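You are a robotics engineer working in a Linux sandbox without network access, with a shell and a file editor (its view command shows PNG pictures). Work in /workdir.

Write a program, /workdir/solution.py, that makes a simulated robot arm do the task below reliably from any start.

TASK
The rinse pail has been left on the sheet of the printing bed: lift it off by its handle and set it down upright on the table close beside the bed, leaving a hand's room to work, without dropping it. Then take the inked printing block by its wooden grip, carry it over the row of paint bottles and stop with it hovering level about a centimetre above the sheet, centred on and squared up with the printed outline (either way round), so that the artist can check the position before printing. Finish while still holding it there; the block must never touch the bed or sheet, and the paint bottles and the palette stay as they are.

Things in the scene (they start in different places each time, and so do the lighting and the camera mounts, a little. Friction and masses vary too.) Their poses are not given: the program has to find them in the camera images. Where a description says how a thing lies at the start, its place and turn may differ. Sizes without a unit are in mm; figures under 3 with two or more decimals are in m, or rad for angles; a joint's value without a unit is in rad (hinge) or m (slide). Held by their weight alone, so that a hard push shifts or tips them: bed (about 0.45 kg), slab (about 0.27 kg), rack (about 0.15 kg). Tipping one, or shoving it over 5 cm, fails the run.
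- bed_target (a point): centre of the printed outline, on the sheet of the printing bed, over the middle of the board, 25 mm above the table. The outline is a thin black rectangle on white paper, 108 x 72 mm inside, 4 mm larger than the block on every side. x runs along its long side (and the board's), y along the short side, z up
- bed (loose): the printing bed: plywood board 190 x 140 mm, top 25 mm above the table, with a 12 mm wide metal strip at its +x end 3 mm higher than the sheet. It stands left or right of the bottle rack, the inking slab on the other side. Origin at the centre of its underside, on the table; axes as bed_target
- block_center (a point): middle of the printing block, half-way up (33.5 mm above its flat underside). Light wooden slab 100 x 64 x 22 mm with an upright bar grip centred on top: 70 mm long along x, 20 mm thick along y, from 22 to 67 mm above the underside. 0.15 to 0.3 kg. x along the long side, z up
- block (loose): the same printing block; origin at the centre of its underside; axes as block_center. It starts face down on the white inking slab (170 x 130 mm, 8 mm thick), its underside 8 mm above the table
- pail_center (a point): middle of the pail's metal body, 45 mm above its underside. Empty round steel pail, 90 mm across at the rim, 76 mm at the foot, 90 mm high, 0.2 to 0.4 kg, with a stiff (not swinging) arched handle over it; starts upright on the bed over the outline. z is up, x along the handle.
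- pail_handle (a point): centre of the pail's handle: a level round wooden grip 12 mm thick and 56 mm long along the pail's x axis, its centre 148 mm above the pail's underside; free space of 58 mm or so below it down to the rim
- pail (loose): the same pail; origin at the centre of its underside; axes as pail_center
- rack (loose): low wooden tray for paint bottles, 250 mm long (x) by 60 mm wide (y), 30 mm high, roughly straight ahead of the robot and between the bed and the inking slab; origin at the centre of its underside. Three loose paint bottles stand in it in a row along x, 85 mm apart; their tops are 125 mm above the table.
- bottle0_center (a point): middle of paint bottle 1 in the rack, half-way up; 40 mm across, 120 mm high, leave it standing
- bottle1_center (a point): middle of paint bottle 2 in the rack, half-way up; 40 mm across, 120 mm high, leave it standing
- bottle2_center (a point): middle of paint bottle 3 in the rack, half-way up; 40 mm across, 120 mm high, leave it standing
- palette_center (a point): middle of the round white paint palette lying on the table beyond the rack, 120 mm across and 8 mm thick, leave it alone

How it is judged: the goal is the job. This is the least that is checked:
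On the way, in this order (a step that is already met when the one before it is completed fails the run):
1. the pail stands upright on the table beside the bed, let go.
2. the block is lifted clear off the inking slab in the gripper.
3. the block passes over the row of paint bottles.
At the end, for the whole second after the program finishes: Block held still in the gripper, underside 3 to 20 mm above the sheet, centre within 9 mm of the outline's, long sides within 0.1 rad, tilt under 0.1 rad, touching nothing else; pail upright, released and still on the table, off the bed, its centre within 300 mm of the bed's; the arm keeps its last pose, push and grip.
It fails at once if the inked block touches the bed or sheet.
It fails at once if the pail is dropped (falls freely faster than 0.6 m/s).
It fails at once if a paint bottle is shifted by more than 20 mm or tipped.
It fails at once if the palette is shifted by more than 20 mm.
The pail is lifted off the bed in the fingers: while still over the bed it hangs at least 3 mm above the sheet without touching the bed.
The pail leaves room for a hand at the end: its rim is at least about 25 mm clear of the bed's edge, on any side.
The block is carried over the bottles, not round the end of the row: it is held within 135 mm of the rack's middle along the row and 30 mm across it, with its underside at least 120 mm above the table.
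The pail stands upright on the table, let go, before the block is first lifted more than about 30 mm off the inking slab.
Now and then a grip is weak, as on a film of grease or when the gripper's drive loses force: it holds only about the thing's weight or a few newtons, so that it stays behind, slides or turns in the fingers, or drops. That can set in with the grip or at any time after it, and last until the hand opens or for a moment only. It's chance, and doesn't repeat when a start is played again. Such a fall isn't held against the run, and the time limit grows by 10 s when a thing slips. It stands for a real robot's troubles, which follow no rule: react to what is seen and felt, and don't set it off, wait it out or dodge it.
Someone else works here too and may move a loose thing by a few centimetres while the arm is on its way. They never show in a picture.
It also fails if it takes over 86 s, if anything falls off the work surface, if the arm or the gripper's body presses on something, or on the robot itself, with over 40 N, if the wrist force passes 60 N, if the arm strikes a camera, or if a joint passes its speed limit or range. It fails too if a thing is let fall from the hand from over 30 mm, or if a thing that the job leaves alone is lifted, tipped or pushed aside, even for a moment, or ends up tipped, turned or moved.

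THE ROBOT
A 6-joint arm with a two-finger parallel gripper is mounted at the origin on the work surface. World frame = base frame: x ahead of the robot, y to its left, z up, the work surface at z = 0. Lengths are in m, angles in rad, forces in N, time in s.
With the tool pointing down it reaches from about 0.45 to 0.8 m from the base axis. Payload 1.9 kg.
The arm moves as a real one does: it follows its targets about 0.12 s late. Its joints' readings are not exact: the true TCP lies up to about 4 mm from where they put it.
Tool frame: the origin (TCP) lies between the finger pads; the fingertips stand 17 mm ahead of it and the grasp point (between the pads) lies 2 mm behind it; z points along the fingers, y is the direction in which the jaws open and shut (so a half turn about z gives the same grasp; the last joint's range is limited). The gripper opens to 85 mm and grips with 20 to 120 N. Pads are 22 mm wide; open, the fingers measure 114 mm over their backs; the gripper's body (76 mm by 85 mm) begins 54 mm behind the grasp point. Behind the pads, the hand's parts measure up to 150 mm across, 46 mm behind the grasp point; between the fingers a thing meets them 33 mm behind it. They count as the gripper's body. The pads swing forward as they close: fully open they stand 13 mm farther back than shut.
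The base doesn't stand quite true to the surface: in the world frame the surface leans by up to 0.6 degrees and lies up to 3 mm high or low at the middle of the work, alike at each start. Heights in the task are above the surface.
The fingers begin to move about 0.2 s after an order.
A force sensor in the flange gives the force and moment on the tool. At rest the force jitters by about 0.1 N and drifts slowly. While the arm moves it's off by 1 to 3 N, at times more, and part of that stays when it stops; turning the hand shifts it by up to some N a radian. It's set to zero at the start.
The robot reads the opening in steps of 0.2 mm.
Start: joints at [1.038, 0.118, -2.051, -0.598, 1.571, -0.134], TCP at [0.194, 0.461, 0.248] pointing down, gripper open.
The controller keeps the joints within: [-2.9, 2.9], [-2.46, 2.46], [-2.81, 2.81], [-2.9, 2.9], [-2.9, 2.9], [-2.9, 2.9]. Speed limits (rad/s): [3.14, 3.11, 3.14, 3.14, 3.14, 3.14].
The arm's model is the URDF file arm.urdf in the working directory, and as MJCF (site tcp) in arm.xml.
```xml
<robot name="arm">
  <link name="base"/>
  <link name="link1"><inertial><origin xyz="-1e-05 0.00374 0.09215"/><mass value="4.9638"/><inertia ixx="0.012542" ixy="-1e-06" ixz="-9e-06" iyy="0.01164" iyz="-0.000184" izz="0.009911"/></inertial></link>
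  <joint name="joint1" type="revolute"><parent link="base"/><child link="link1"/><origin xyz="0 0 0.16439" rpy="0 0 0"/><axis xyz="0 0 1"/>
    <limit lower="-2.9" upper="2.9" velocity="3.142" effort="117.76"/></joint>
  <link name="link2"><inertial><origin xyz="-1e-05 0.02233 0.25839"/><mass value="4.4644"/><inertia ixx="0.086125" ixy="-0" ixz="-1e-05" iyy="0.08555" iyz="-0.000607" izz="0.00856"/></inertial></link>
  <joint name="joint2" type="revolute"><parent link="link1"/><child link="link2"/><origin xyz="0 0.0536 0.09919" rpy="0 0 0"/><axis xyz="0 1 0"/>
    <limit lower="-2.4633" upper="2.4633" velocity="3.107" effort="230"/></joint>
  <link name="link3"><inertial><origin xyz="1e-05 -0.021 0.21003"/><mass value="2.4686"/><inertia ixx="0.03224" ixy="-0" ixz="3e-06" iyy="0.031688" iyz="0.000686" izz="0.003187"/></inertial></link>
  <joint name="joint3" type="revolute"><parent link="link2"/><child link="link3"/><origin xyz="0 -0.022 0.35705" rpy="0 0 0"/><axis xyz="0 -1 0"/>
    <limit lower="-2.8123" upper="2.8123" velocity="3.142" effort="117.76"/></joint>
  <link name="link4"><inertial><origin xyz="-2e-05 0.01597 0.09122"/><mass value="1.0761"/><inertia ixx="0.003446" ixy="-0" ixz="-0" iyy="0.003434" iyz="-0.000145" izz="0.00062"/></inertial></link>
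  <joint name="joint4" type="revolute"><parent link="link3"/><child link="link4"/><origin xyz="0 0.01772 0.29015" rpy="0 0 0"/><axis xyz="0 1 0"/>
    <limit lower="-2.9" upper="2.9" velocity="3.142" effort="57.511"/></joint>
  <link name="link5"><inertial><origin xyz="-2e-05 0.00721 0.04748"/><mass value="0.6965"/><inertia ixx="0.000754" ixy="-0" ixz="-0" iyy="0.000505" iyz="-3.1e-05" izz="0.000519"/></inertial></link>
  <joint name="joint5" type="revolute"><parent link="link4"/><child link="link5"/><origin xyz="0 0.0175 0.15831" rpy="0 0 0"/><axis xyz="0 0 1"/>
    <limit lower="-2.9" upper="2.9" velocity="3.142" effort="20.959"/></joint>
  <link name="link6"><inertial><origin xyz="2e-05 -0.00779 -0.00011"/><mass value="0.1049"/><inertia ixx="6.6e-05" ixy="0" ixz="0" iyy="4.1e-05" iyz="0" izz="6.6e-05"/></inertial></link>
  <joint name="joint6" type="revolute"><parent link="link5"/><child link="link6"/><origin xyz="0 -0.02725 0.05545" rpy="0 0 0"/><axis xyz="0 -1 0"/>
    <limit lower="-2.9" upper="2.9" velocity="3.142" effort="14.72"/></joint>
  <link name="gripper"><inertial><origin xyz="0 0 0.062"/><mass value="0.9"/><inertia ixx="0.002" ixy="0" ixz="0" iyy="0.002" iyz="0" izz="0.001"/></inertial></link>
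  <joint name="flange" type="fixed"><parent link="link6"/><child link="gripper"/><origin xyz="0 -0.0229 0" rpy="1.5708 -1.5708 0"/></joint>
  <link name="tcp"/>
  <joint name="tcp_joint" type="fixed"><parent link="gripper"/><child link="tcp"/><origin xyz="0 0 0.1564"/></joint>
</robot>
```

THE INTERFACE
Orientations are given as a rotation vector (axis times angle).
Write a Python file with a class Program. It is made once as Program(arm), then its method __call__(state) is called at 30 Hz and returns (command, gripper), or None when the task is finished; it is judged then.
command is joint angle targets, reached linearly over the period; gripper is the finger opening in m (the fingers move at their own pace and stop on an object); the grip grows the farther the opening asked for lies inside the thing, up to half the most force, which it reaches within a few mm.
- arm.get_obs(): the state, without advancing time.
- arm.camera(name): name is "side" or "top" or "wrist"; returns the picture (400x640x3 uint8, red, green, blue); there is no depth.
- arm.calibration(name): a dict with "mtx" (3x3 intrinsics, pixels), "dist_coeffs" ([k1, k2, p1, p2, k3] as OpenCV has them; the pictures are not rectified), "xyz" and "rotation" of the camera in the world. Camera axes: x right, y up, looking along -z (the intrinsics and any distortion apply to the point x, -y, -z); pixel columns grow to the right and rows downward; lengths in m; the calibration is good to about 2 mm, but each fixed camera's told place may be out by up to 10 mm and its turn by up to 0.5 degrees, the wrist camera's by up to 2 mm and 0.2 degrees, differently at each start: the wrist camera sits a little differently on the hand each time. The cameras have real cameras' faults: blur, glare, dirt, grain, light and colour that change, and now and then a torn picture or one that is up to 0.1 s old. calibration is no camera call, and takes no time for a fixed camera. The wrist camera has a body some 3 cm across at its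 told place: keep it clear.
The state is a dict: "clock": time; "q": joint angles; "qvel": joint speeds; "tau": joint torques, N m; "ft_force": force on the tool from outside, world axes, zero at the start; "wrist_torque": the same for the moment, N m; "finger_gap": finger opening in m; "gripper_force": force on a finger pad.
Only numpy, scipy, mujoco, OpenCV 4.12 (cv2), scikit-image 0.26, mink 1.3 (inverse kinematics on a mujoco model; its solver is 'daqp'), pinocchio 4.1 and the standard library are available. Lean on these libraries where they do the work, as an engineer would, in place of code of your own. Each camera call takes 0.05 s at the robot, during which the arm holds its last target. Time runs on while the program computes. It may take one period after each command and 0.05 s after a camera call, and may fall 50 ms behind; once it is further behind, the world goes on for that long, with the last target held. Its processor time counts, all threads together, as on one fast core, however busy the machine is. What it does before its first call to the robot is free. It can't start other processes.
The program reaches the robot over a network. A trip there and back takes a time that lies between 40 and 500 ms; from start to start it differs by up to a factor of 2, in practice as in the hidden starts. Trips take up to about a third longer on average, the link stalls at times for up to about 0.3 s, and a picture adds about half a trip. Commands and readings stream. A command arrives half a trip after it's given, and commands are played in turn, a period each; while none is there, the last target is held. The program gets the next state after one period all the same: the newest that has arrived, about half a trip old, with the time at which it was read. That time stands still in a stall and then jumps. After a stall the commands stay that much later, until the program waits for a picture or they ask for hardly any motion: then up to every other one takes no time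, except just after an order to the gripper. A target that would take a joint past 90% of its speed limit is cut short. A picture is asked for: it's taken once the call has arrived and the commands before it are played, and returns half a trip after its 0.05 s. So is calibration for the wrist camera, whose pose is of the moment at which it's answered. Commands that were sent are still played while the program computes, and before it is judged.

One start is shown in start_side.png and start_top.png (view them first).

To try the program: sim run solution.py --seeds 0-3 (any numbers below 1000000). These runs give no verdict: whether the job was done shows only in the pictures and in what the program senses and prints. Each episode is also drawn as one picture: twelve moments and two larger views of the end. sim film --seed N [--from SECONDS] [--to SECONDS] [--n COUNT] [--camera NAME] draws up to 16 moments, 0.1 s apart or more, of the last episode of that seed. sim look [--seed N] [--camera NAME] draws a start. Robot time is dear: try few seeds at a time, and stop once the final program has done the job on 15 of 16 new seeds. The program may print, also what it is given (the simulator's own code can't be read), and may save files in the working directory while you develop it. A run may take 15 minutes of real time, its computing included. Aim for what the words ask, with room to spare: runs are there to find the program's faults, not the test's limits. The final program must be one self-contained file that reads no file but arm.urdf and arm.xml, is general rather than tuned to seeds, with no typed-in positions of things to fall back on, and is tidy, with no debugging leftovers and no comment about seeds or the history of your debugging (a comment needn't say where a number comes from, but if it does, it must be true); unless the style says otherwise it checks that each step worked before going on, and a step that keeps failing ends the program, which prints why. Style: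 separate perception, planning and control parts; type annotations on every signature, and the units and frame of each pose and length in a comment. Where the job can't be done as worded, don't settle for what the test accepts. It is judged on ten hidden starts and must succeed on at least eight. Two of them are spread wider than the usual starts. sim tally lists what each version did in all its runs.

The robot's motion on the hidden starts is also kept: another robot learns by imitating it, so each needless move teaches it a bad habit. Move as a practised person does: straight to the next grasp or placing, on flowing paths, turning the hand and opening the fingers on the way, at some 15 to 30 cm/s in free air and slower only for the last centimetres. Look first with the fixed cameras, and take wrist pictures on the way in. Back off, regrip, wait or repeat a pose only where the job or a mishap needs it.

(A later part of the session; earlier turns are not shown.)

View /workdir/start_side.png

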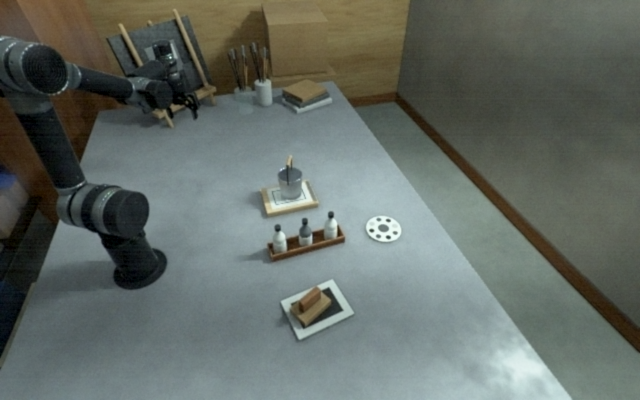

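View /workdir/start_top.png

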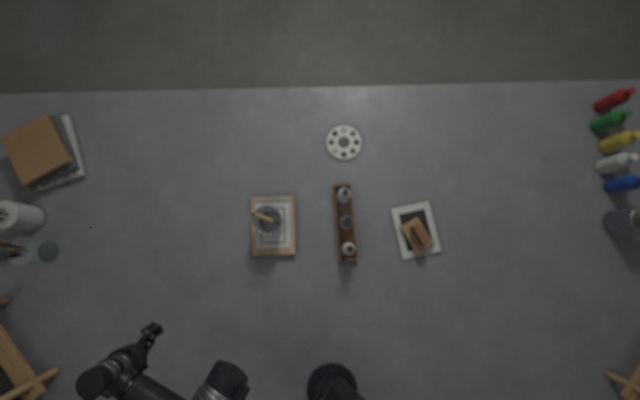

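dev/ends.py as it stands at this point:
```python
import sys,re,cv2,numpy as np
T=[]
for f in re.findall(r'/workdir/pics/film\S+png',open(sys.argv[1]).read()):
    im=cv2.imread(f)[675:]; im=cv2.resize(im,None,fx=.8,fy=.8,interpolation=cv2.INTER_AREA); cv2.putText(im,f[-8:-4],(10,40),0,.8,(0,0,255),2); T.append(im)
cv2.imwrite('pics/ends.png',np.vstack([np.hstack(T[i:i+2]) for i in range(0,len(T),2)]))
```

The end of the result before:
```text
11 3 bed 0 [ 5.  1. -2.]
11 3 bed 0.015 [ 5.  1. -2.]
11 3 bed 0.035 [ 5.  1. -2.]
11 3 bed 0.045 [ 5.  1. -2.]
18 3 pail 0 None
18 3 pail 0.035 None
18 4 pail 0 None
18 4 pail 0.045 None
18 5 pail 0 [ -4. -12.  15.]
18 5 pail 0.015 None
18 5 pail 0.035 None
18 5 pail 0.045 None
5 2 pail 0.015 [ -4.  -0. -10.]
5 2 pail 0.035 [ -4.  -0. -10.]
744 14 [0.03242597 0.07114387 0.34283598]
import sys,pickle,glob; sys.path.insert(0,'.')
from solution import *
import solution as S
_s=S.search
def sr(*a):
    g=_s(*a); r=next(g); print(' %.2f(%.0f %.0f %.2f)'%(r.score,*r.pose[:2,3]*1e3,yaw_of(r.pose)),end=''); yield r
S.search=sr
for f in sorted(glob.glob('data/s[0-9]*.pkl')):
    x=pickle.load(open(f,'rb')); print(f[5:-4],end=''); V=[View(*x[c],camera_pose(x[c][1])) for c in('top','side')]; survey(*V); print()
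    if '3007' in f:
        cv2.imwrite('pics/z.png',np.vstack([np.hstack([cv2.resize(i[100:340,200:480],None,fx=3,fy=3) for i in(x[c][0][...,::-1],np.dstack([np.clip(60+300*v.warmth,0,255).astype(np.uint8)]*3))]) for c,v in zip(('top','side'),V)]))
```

```bash
cd /workdir && awk 'length>120' solution.py; sim run solution.py --seeds 3007; sim run --help | head -20
```

```text
seed 3007: ran (20.11 s, 1.81 s of it while the program computed)
  peaks (forces smoothed over 0.04 s; joint_speed as a share of its limit): {'wrist_N': 9.77, 'joint_speed': 0.35}
  printed:
     11.6 s  the pail stands 74 mm from the bed
     18.4 s  the block hovers 10.6 mm above the sheet, 1.5 mm and 0.000 rad off the outline
seed 3007 drawn, picture: /workdir/pics/film_91_3007.png
1 run
usage: sim run [-h] [--seeds SEEDS] [--film] program

positional arguments:
  program

options:
  -h, --help     show this help message and exit
  --seeds SEEDS
  --film
```

```bash
cd /workdir && md5sum solution.py; for s in 3001 3042 3025 3019 3035 3026 3006 3047; do sim run solution.py --seeds $s; done > data/final_d.txt 2>&1; grep -v -e drawn -e '^1 run' -e printed: data/final_d.txt; python dev/ends.py data/final_d.txt
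```

View /workdir/pics/ends.png

```text
02088a01104ed3126dfc7e26feb0aa22  solution.py
seed 3001: ran (24.1 s, 0.76 s of it while the program computed)
  peaks (forces smoothed over 0.04 s; joint_speed as a share of its limit): {'wrist_N': 26.69, 'joint_speed': 0.22}
     11.5 s  the pail stands 72 mm from the bed
     14.0 s  the block is badly held: putting it back for a new grip
     22.7 s  the block hovers 10.6 mm above the sheet, 0.5 mm and 0.001 rad off the outline
seed 3042: ran (20.48 s, 1.32 s of it while the program computed)
  peaks (forces smoothed over 0.04 s; joint_speed as a share of its limit): {'wrist_N': 10.37, 'joint_speed': 0.26}
     11.9 s  the pail stands 73 mm from the bed
     19.1 s  the block hovers 10.1 mm above the sheet, 0.4 mm and 0.002 rad off the outline
seed 3025: ran (20.42 s, 0.75 s of it while the program computed)
  peaks (forces smoothed over 0.04 s; joint_speed as a share of its limit): {'wrist_N': 4.4, 'joint_speed': 0.3}
     12.2 s  the pail stands 72 mm from the bed
     19.0 s  the block hovers 10.3 mm above the sheet, 1.0 mm and 0.002 rad off the outline
seed 3019: ran (19.75 s, 0.75 s of it while the program computed)
  peaks (forces smoothed over 0.04 s; joint_speed as a share of its limit): {'wrist_N': 9.62, 'joint_speed': 0.25}
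     11.7 s  the pail stands 73 mm from the bed
     18.3 s  the block hovers 11.0 mm above the sheet, 0.5 mm and 0.002 rad off the outline
seed 3035: ran (18.02 s, 0.79 s of it while the program computed)
  peaks (forces smoothed over 0.04 s; joint_speed as a share of its limit): {'wrist_N': 10.86, 'joint_speed': 0.32}
     10.0 s  the pail stands 70 mm from the bed
     16.6 s  the block hovers 10.7 mm above the sheet, 0.9 mm and 0.003 rad off the outline
seed 3026: ran (19.58 s, 0.78 s of it while the program computed)
  peaks (forces smoothed over 0.04 s; joint_speed as a share of its limit): {'wrist_N': 10.47, 'joint_speed': 0.33}
     11.5 s  the pail stands 76 mm from the bed
     18.1 s  the block hovers 10.5 mm above the sheet, 1.1 mm and 0.001 rad off the outline
seed 3006: ran (19.7 s, 0.84 s of it while the program computed)
  peaks (forces smoothed over 0.04 s; joint_speed as a share of its limit): {'wrist_N': 12.4, 'joint_speed': 0.27}
     11.5 s  the pail stands 72 mm from the bed
     18.3 s  the block hovers 10.7 mm above the sheet, 1.0 mm and 0.001 rad off the outline
seed 3047: ran (18.86 s, 0.76 s of it while the program computed)
  peaks (forces smoothed over 0.04 s; joint_speed as a share of its limit): {'wrist_N': 9.5, 'joint_speed': 0.34}
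     11.0 s  the pail stands 72 mm from the bed
     17.4 s  the block hovers 10.7 mm above the sheet, 0.5 mm and 0.002 rad off the outline
```

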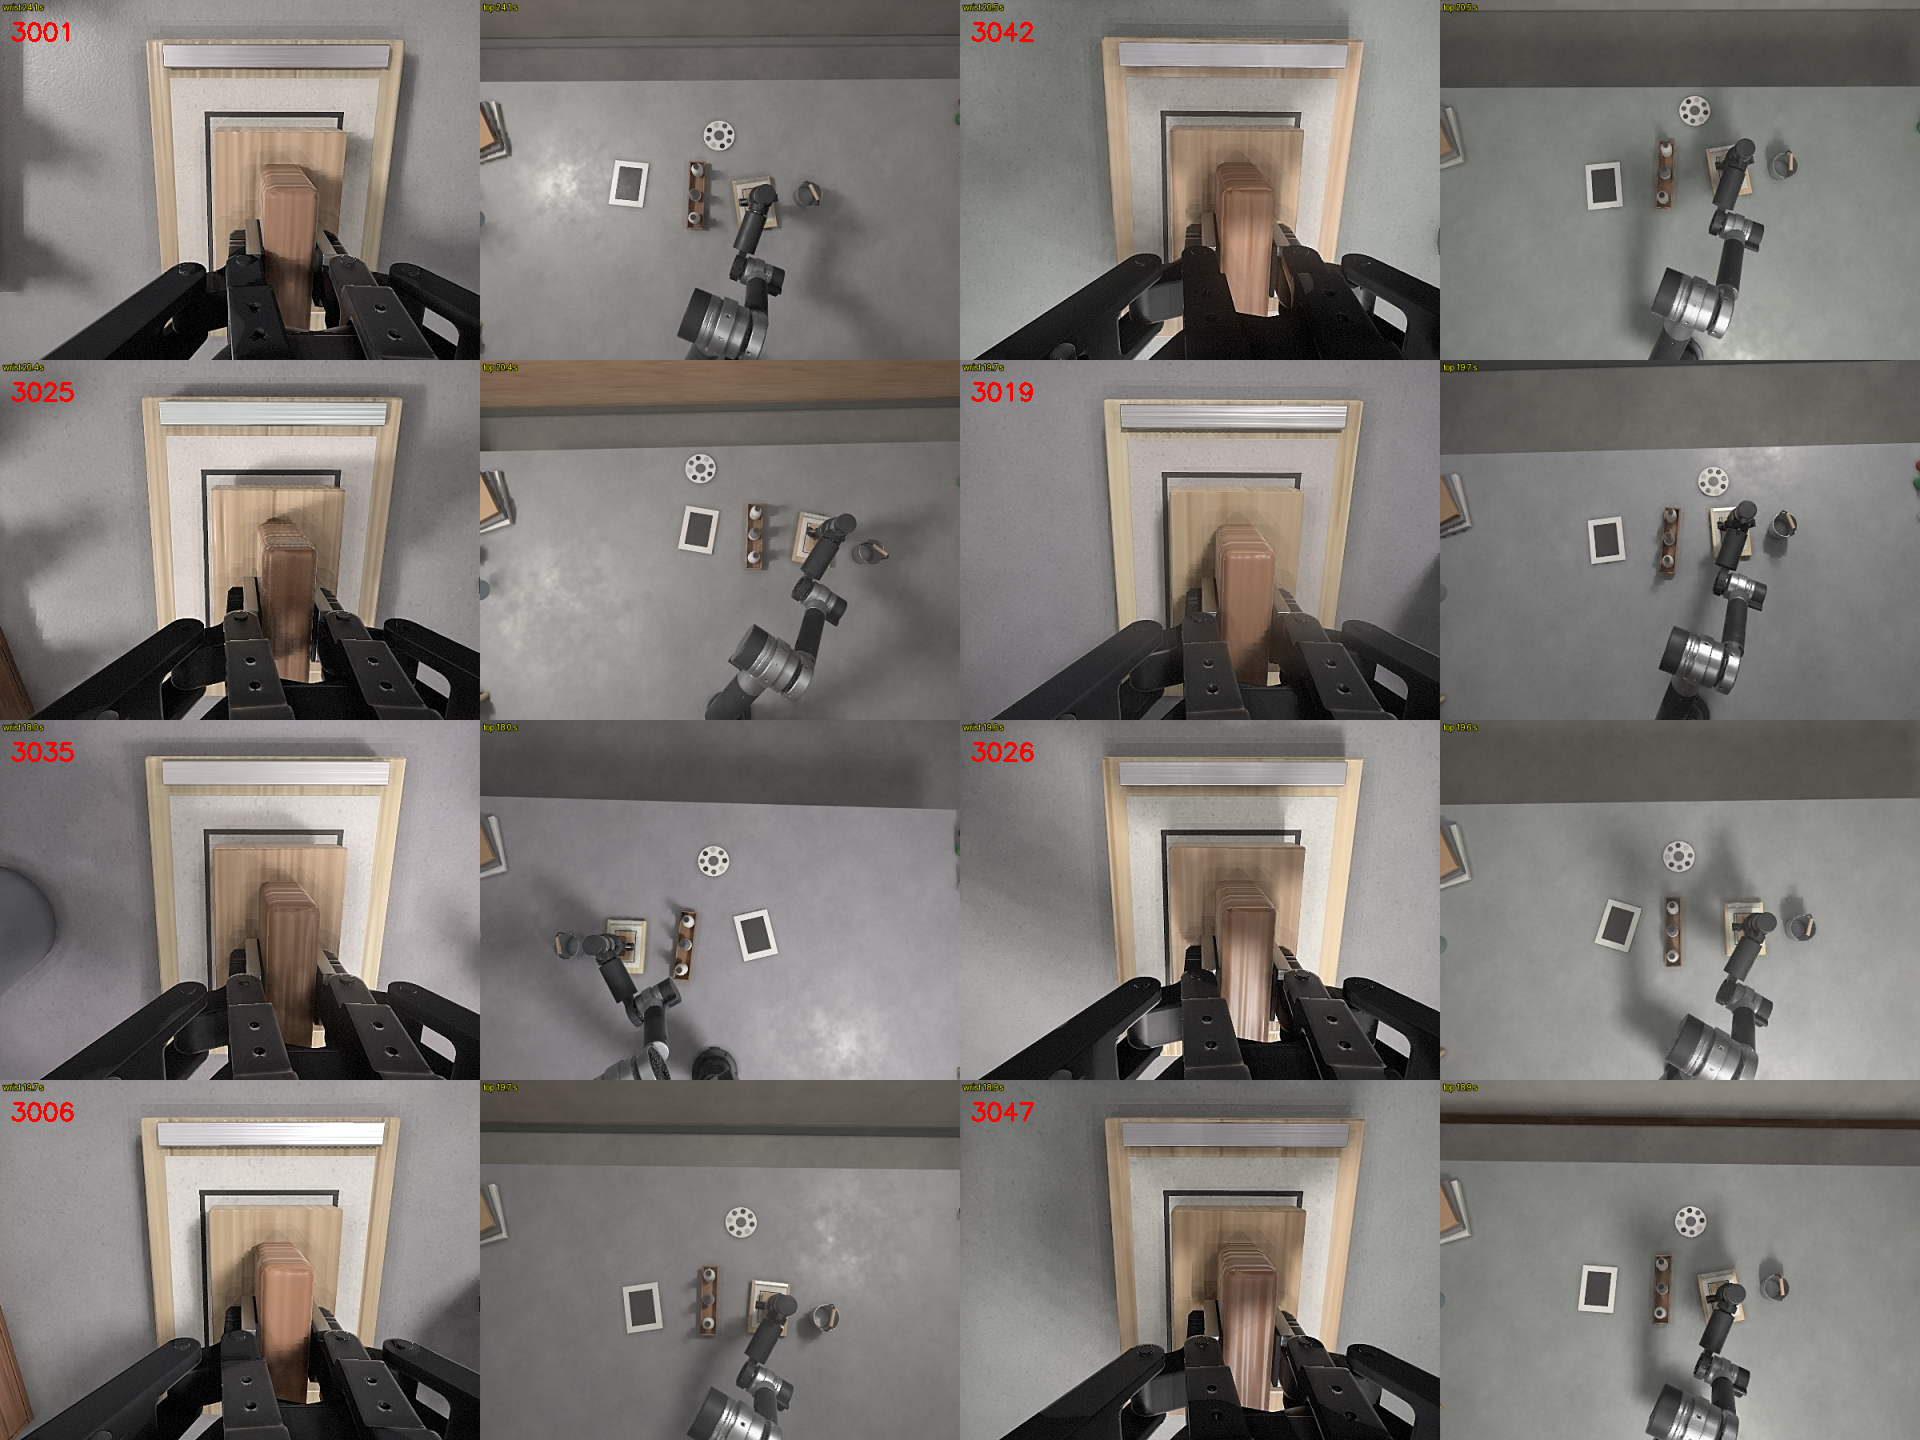

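```bash
cd /workdir && sim film --seed 3001 --from 11.5 --to 17.5 --n 16 --camera wrist; for s in 3021 3009 4000 4001 4002 4003 4004 4005; do sim run solution.py --seeds $s; done > data/final_e.txt 2>&1; grep -v -e drawn -e '^1 run' -e printed: data/final_e.txt; python dev/ends.py data/final_e.txt
```

View /workdir/pics/ends.png

```text
picture: /workdir/pics/part_0_3001.png
seed 3021: ran (20.17 s, 0.78 s of it while the program computed)
  peaks (forces smoothed over 0.04 s; joint_speed as a share of its limit): {'wrist_N': 10.71, 'joint_speed': 0.33}
     12.1 s  the pail stands 72 mm from the bed
     18.7 s  the block hovers 10.0 mm above the sheet, 2.3 mm and 0.001 rad off the outline
seed 3009: ran (18.27 s, 0.74 s of it while the program computed)
  peaks (forces smoothed over 0.04 s; joint_speed as a share of its limit): {'wrist_N': 9.04, 'joint_speed': 0.26}
     10.5 s  the pail stands 72 mm from the bed
     16.8 s  the block hovers 10.8 mm above the sheet, 0.9 mm and 0.000 rad off the outline
seed 4000: ran (19.38 s, 0.75 s of it while the program computed)
  peaks (forces smoothed over 0.04 s; joint_speed as a share of its limit): {'wrist_N': 13.59, 'joint_speed': 0.36}
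     11.3 s  the pail stands 71 mm from the bed
     18.0 s  the block hovers 10.7 mm above the sheet, 1.7 mm and 0.003 rad off the outline
seed 4001: ran (19.92 s, 0.76 s of it while the program computed)
  peaks (forces smoothed over 0.04 s; joint_speed as a share of its limit): {'wrist_N': 8.26, 'joint_speed': 0.25}
     11.8 s  the pail stands 73 mm from the bed
     18.5 s  the block hovers 11.2 mm above the sheet, 0.4 mm and 0.002 rad off the outline
seed 4002: ran (20.38 s, 0.78 s of it while the program computed)
  peaks (forces smoothed over 0.04 s; joint_speed as a share of its limit): {'wrist_N': 11.06, 'joint_speed': 0.21}
     12.0 s  the pail stands 72 mm from the bed
     18.9 s  the block hovers 10.0 mm above the sheet, 1.2 mm and 0.000 rad off the outline
seed 4003: ran (18.75 s, 0.85 s of it while the program computed)
  peaks (forces smoothed over 0.04 s; joint_speed as a share of its limit): {'wrist_N': 12.28, 'joint_speed': 0.41}
     10.0 s  the pail stands 73 mm from the bed
     15.5 s  the block has slid 5 mm in the fingers
     17.3 s  the block hovers 10.4 mm above the sheet, 0.7 mm and 0.000 rad off the outline
seed 4004: ran (19.04 s, 0.78 s of it while the program computed)
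  peaks (forces smoothed over 0.04 s; joint_speed as a share of its limit): {'wrist_N': 8.55, 'joint_speed': 0.26}
     10.8 s  the pail stands 71 mm from the bed
     17.6 s  the block hovers 10.6 mm above the sheet, 0.8 mm and 0.001 rad off the outline
seed 4005: ran (19.55 s, 0.75 s of it while the program computed)
  peaks (forces smoothed over 0.04 s; joint_speed as a share of its limit): {'wrist_N': 11.97, 'joint_speed': 0.35}
     11.2 s  the pail stands 75 mm from the bed
     18.1 s  the block hovers 10.7 mm above the sheet, 0.2 mm and 0.000 rad off the outline
```

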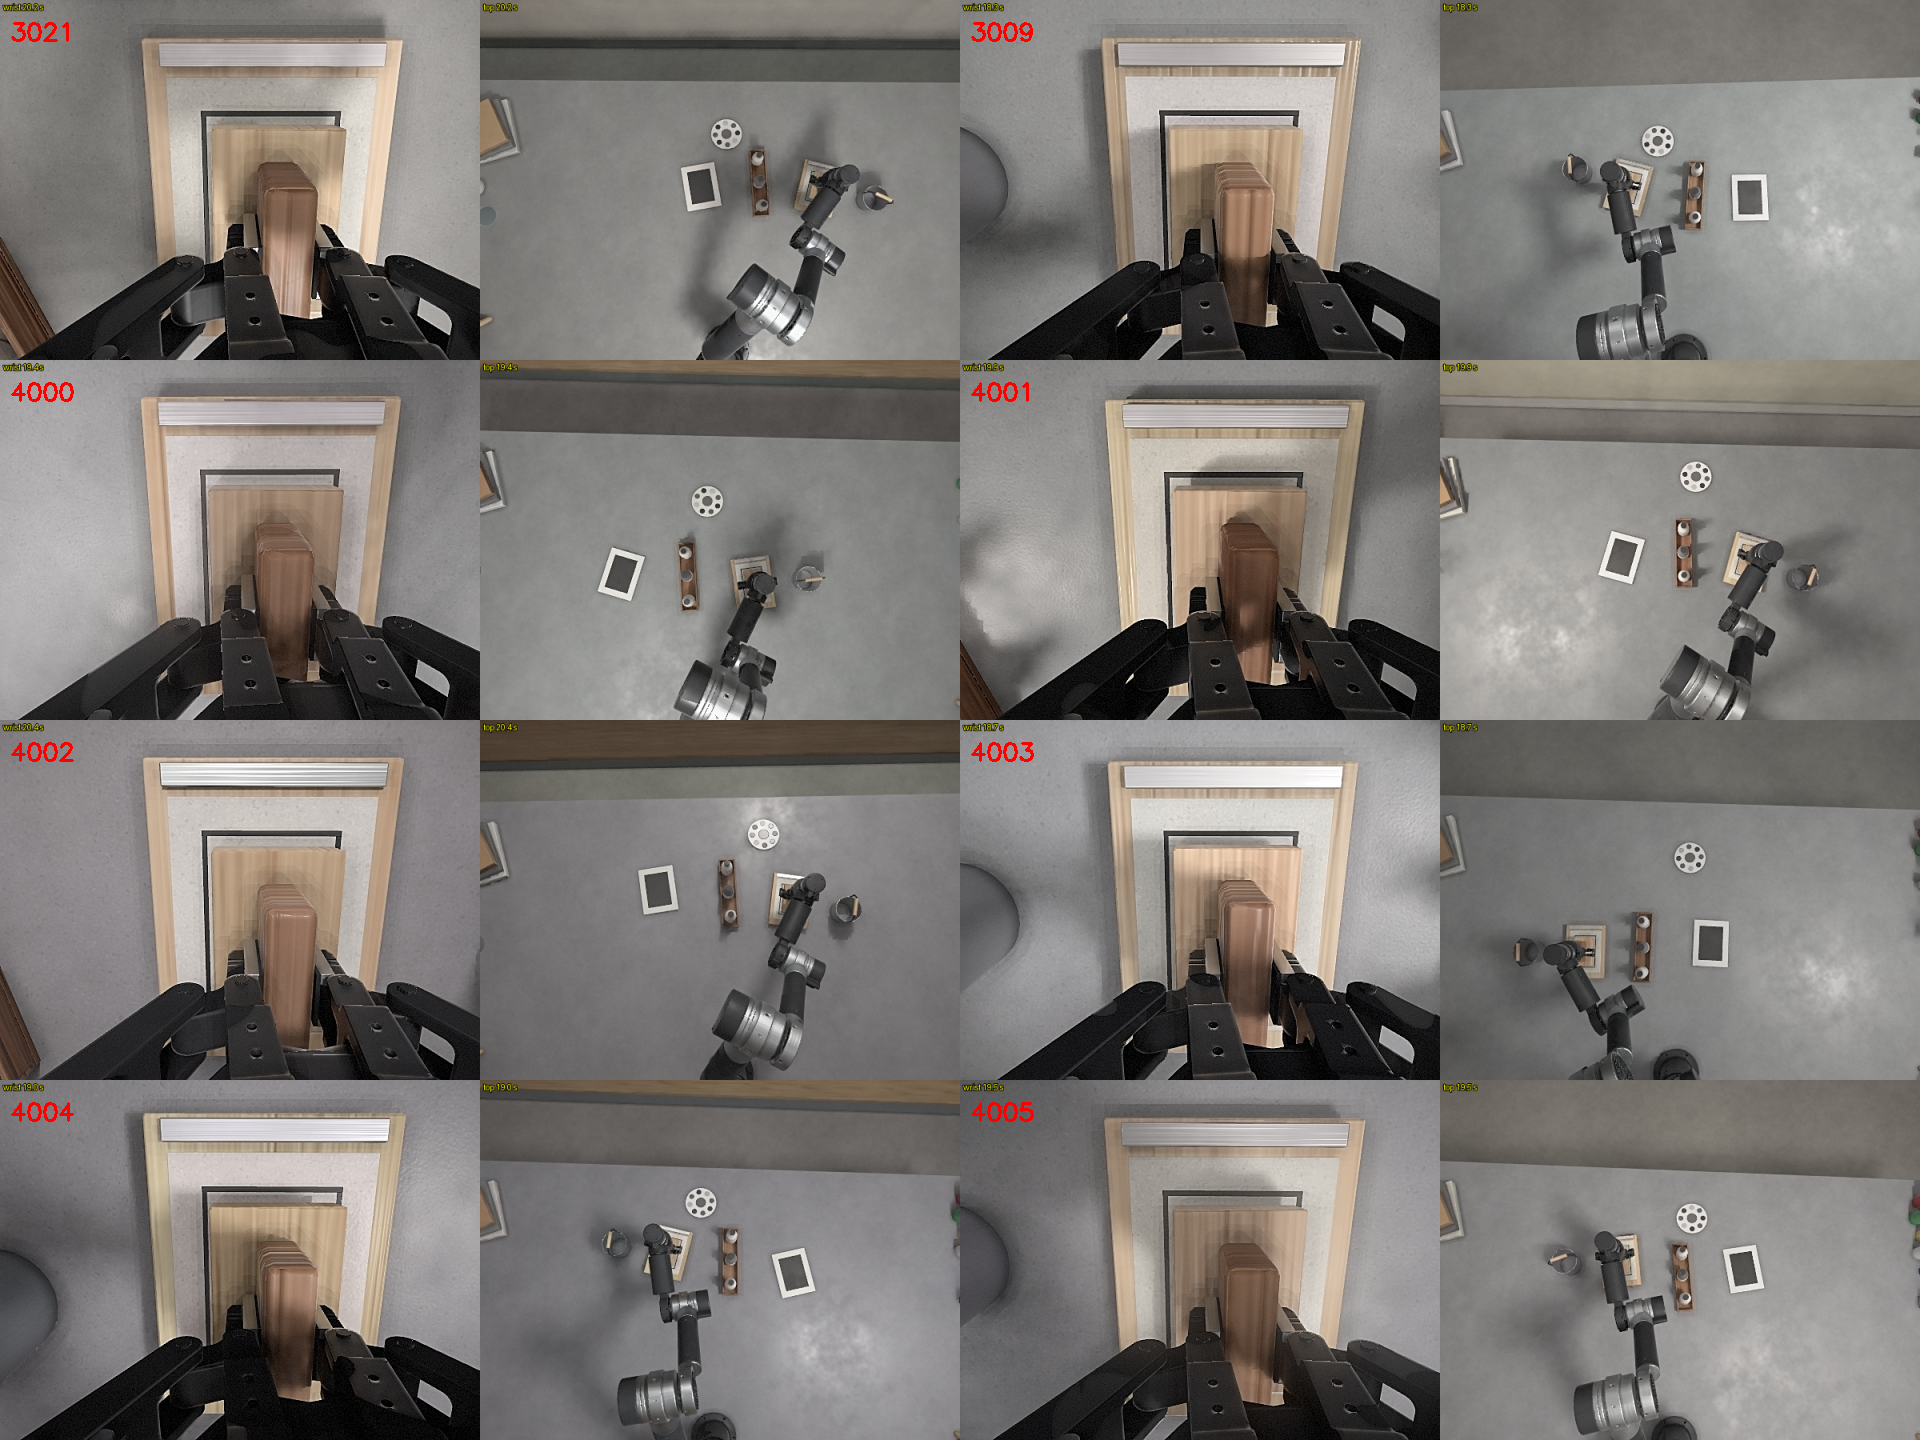

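View /workdir/pics/part_0_3001.png

```bash
cd /workdir && md5sum solution.py; sim tally solution.py | tail -30; grep -n -i -E 'seed|debug|pickle|open\(' solution.py; python - <<'E'
import ast
t=ast.parse(open('solution.py').read())
print([f.name for f in ast.walk(t) if isinstance(f,ast.FunctionDef) and (f.returns is None or any(a.annotation is None and a.arg!='self' for a in f.args.args))])
E
```

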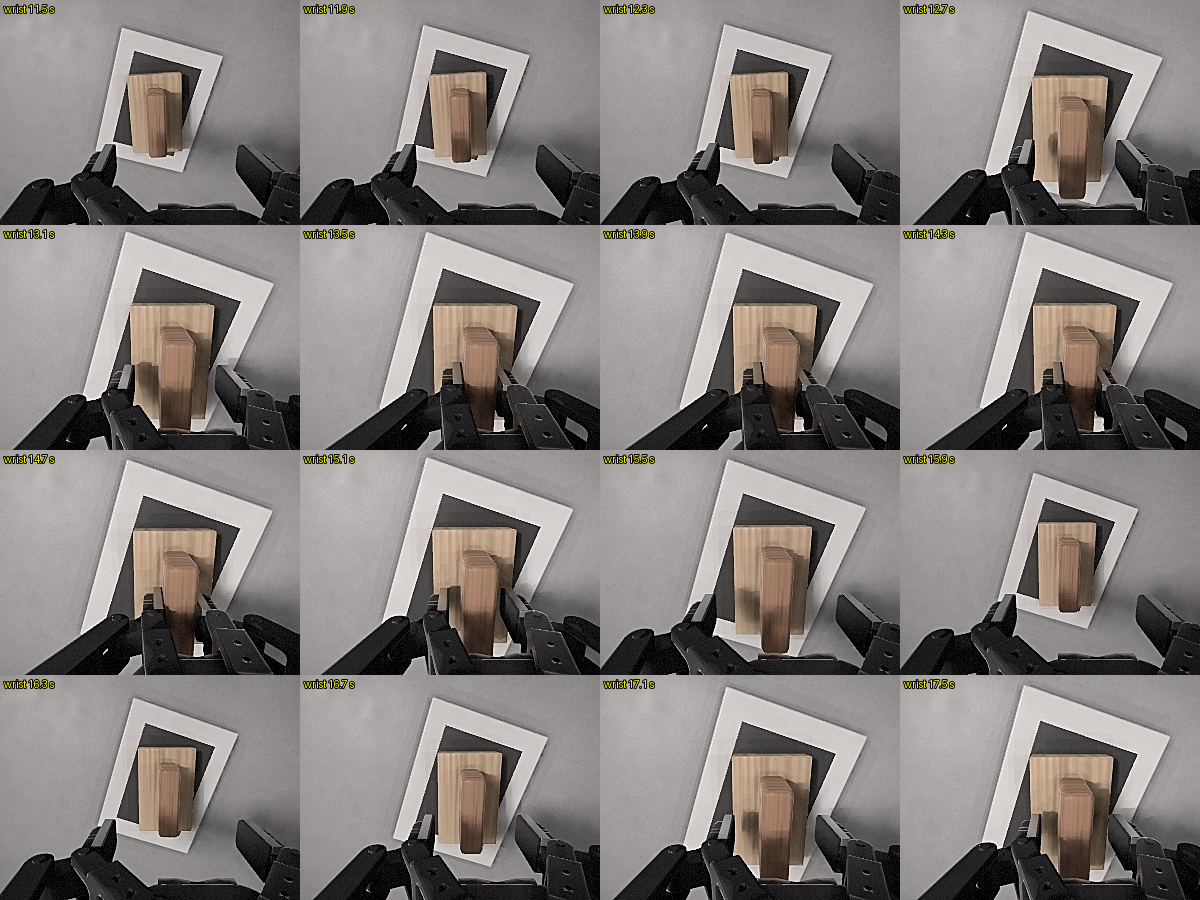

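```text
02088a01104ed3126dfc7e26feb0aa22  solution.py
versions 1-37: 71 runs
version 38, dev/w_2009.py: 1 runs, on seeds 2009; peak wrist force 10 N, highest fall 0 mm, largest shift of a thing to be left alone 0 mm
version 39, dev/w_2009.py: 1 runs, on seeds 2009; peak wrist force 21 N, highest fall 0 mm, largest shift of a thing to be left alone 0 mm
version 40, solution.py: 8 runs, on seeds 3002,3005,3007-3008,3018,3029,3034,3045; peak wrist force 30 N, highest fall 13 mm, largest shift of a thing to be left alone 0 mm
version 41, dev/w_3002.py: 1 runs, on seeds 3002; peak wrist force 28 N, highest fall 0 mm, largest shift of a thing to be left alone 0 mm
version 42, dev/w_3045.py: 1 runs, on seeds 3045; peak wrist force 11 N, highest fall 0 mm, largest shift of a thing to be left alone 0 mm
version 43, dev/w_3008.py: 1 runs, on seeds 3008; peak wrist force 8 N, highest fall 0 mm, largest shift of a thing to be left alone 0 mm
version 44, dev/w_3002.py: 1 runs, on seeds 3002; peak wrist force 24 N, highest fall 0 mm, largest shift of a thing to be left alone 0 mm
version 45, dev/w_3018.py: 1 runs, on seeds 3018; peak wrist force 10 N, highest fall 0 mm, largest shift of a thing to be left alone 0 mm
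version 46, dev/w_3034.py: 1 runs, on seeds 3034; peak wrist force 11 N, highest fall 0 mm, largest shift of a thing to be left alone 0 mm
version 47, solution.py: 2 runs, on seeds 3002,3007; peak wrist force 17 N, highest fall 0 mm, largest shift of a thing to be left alone 0 mm
version 48, dev/w_3007.py: 1 runs, on seeds 3007; peak wrist force 12 N, highest fall 0 mm, largest shift of a thing to be left alone 0 mm
version 49, solution.py as it stands: 17 runs, on seeds 3001,3006-3007,3009,3019,3021,3025-3026,3035,3042,3047,4000-4005; peak wrist force 27 N, highest fall 0 mm, largest shift of a thing to be left alone 0 mm
[]
```

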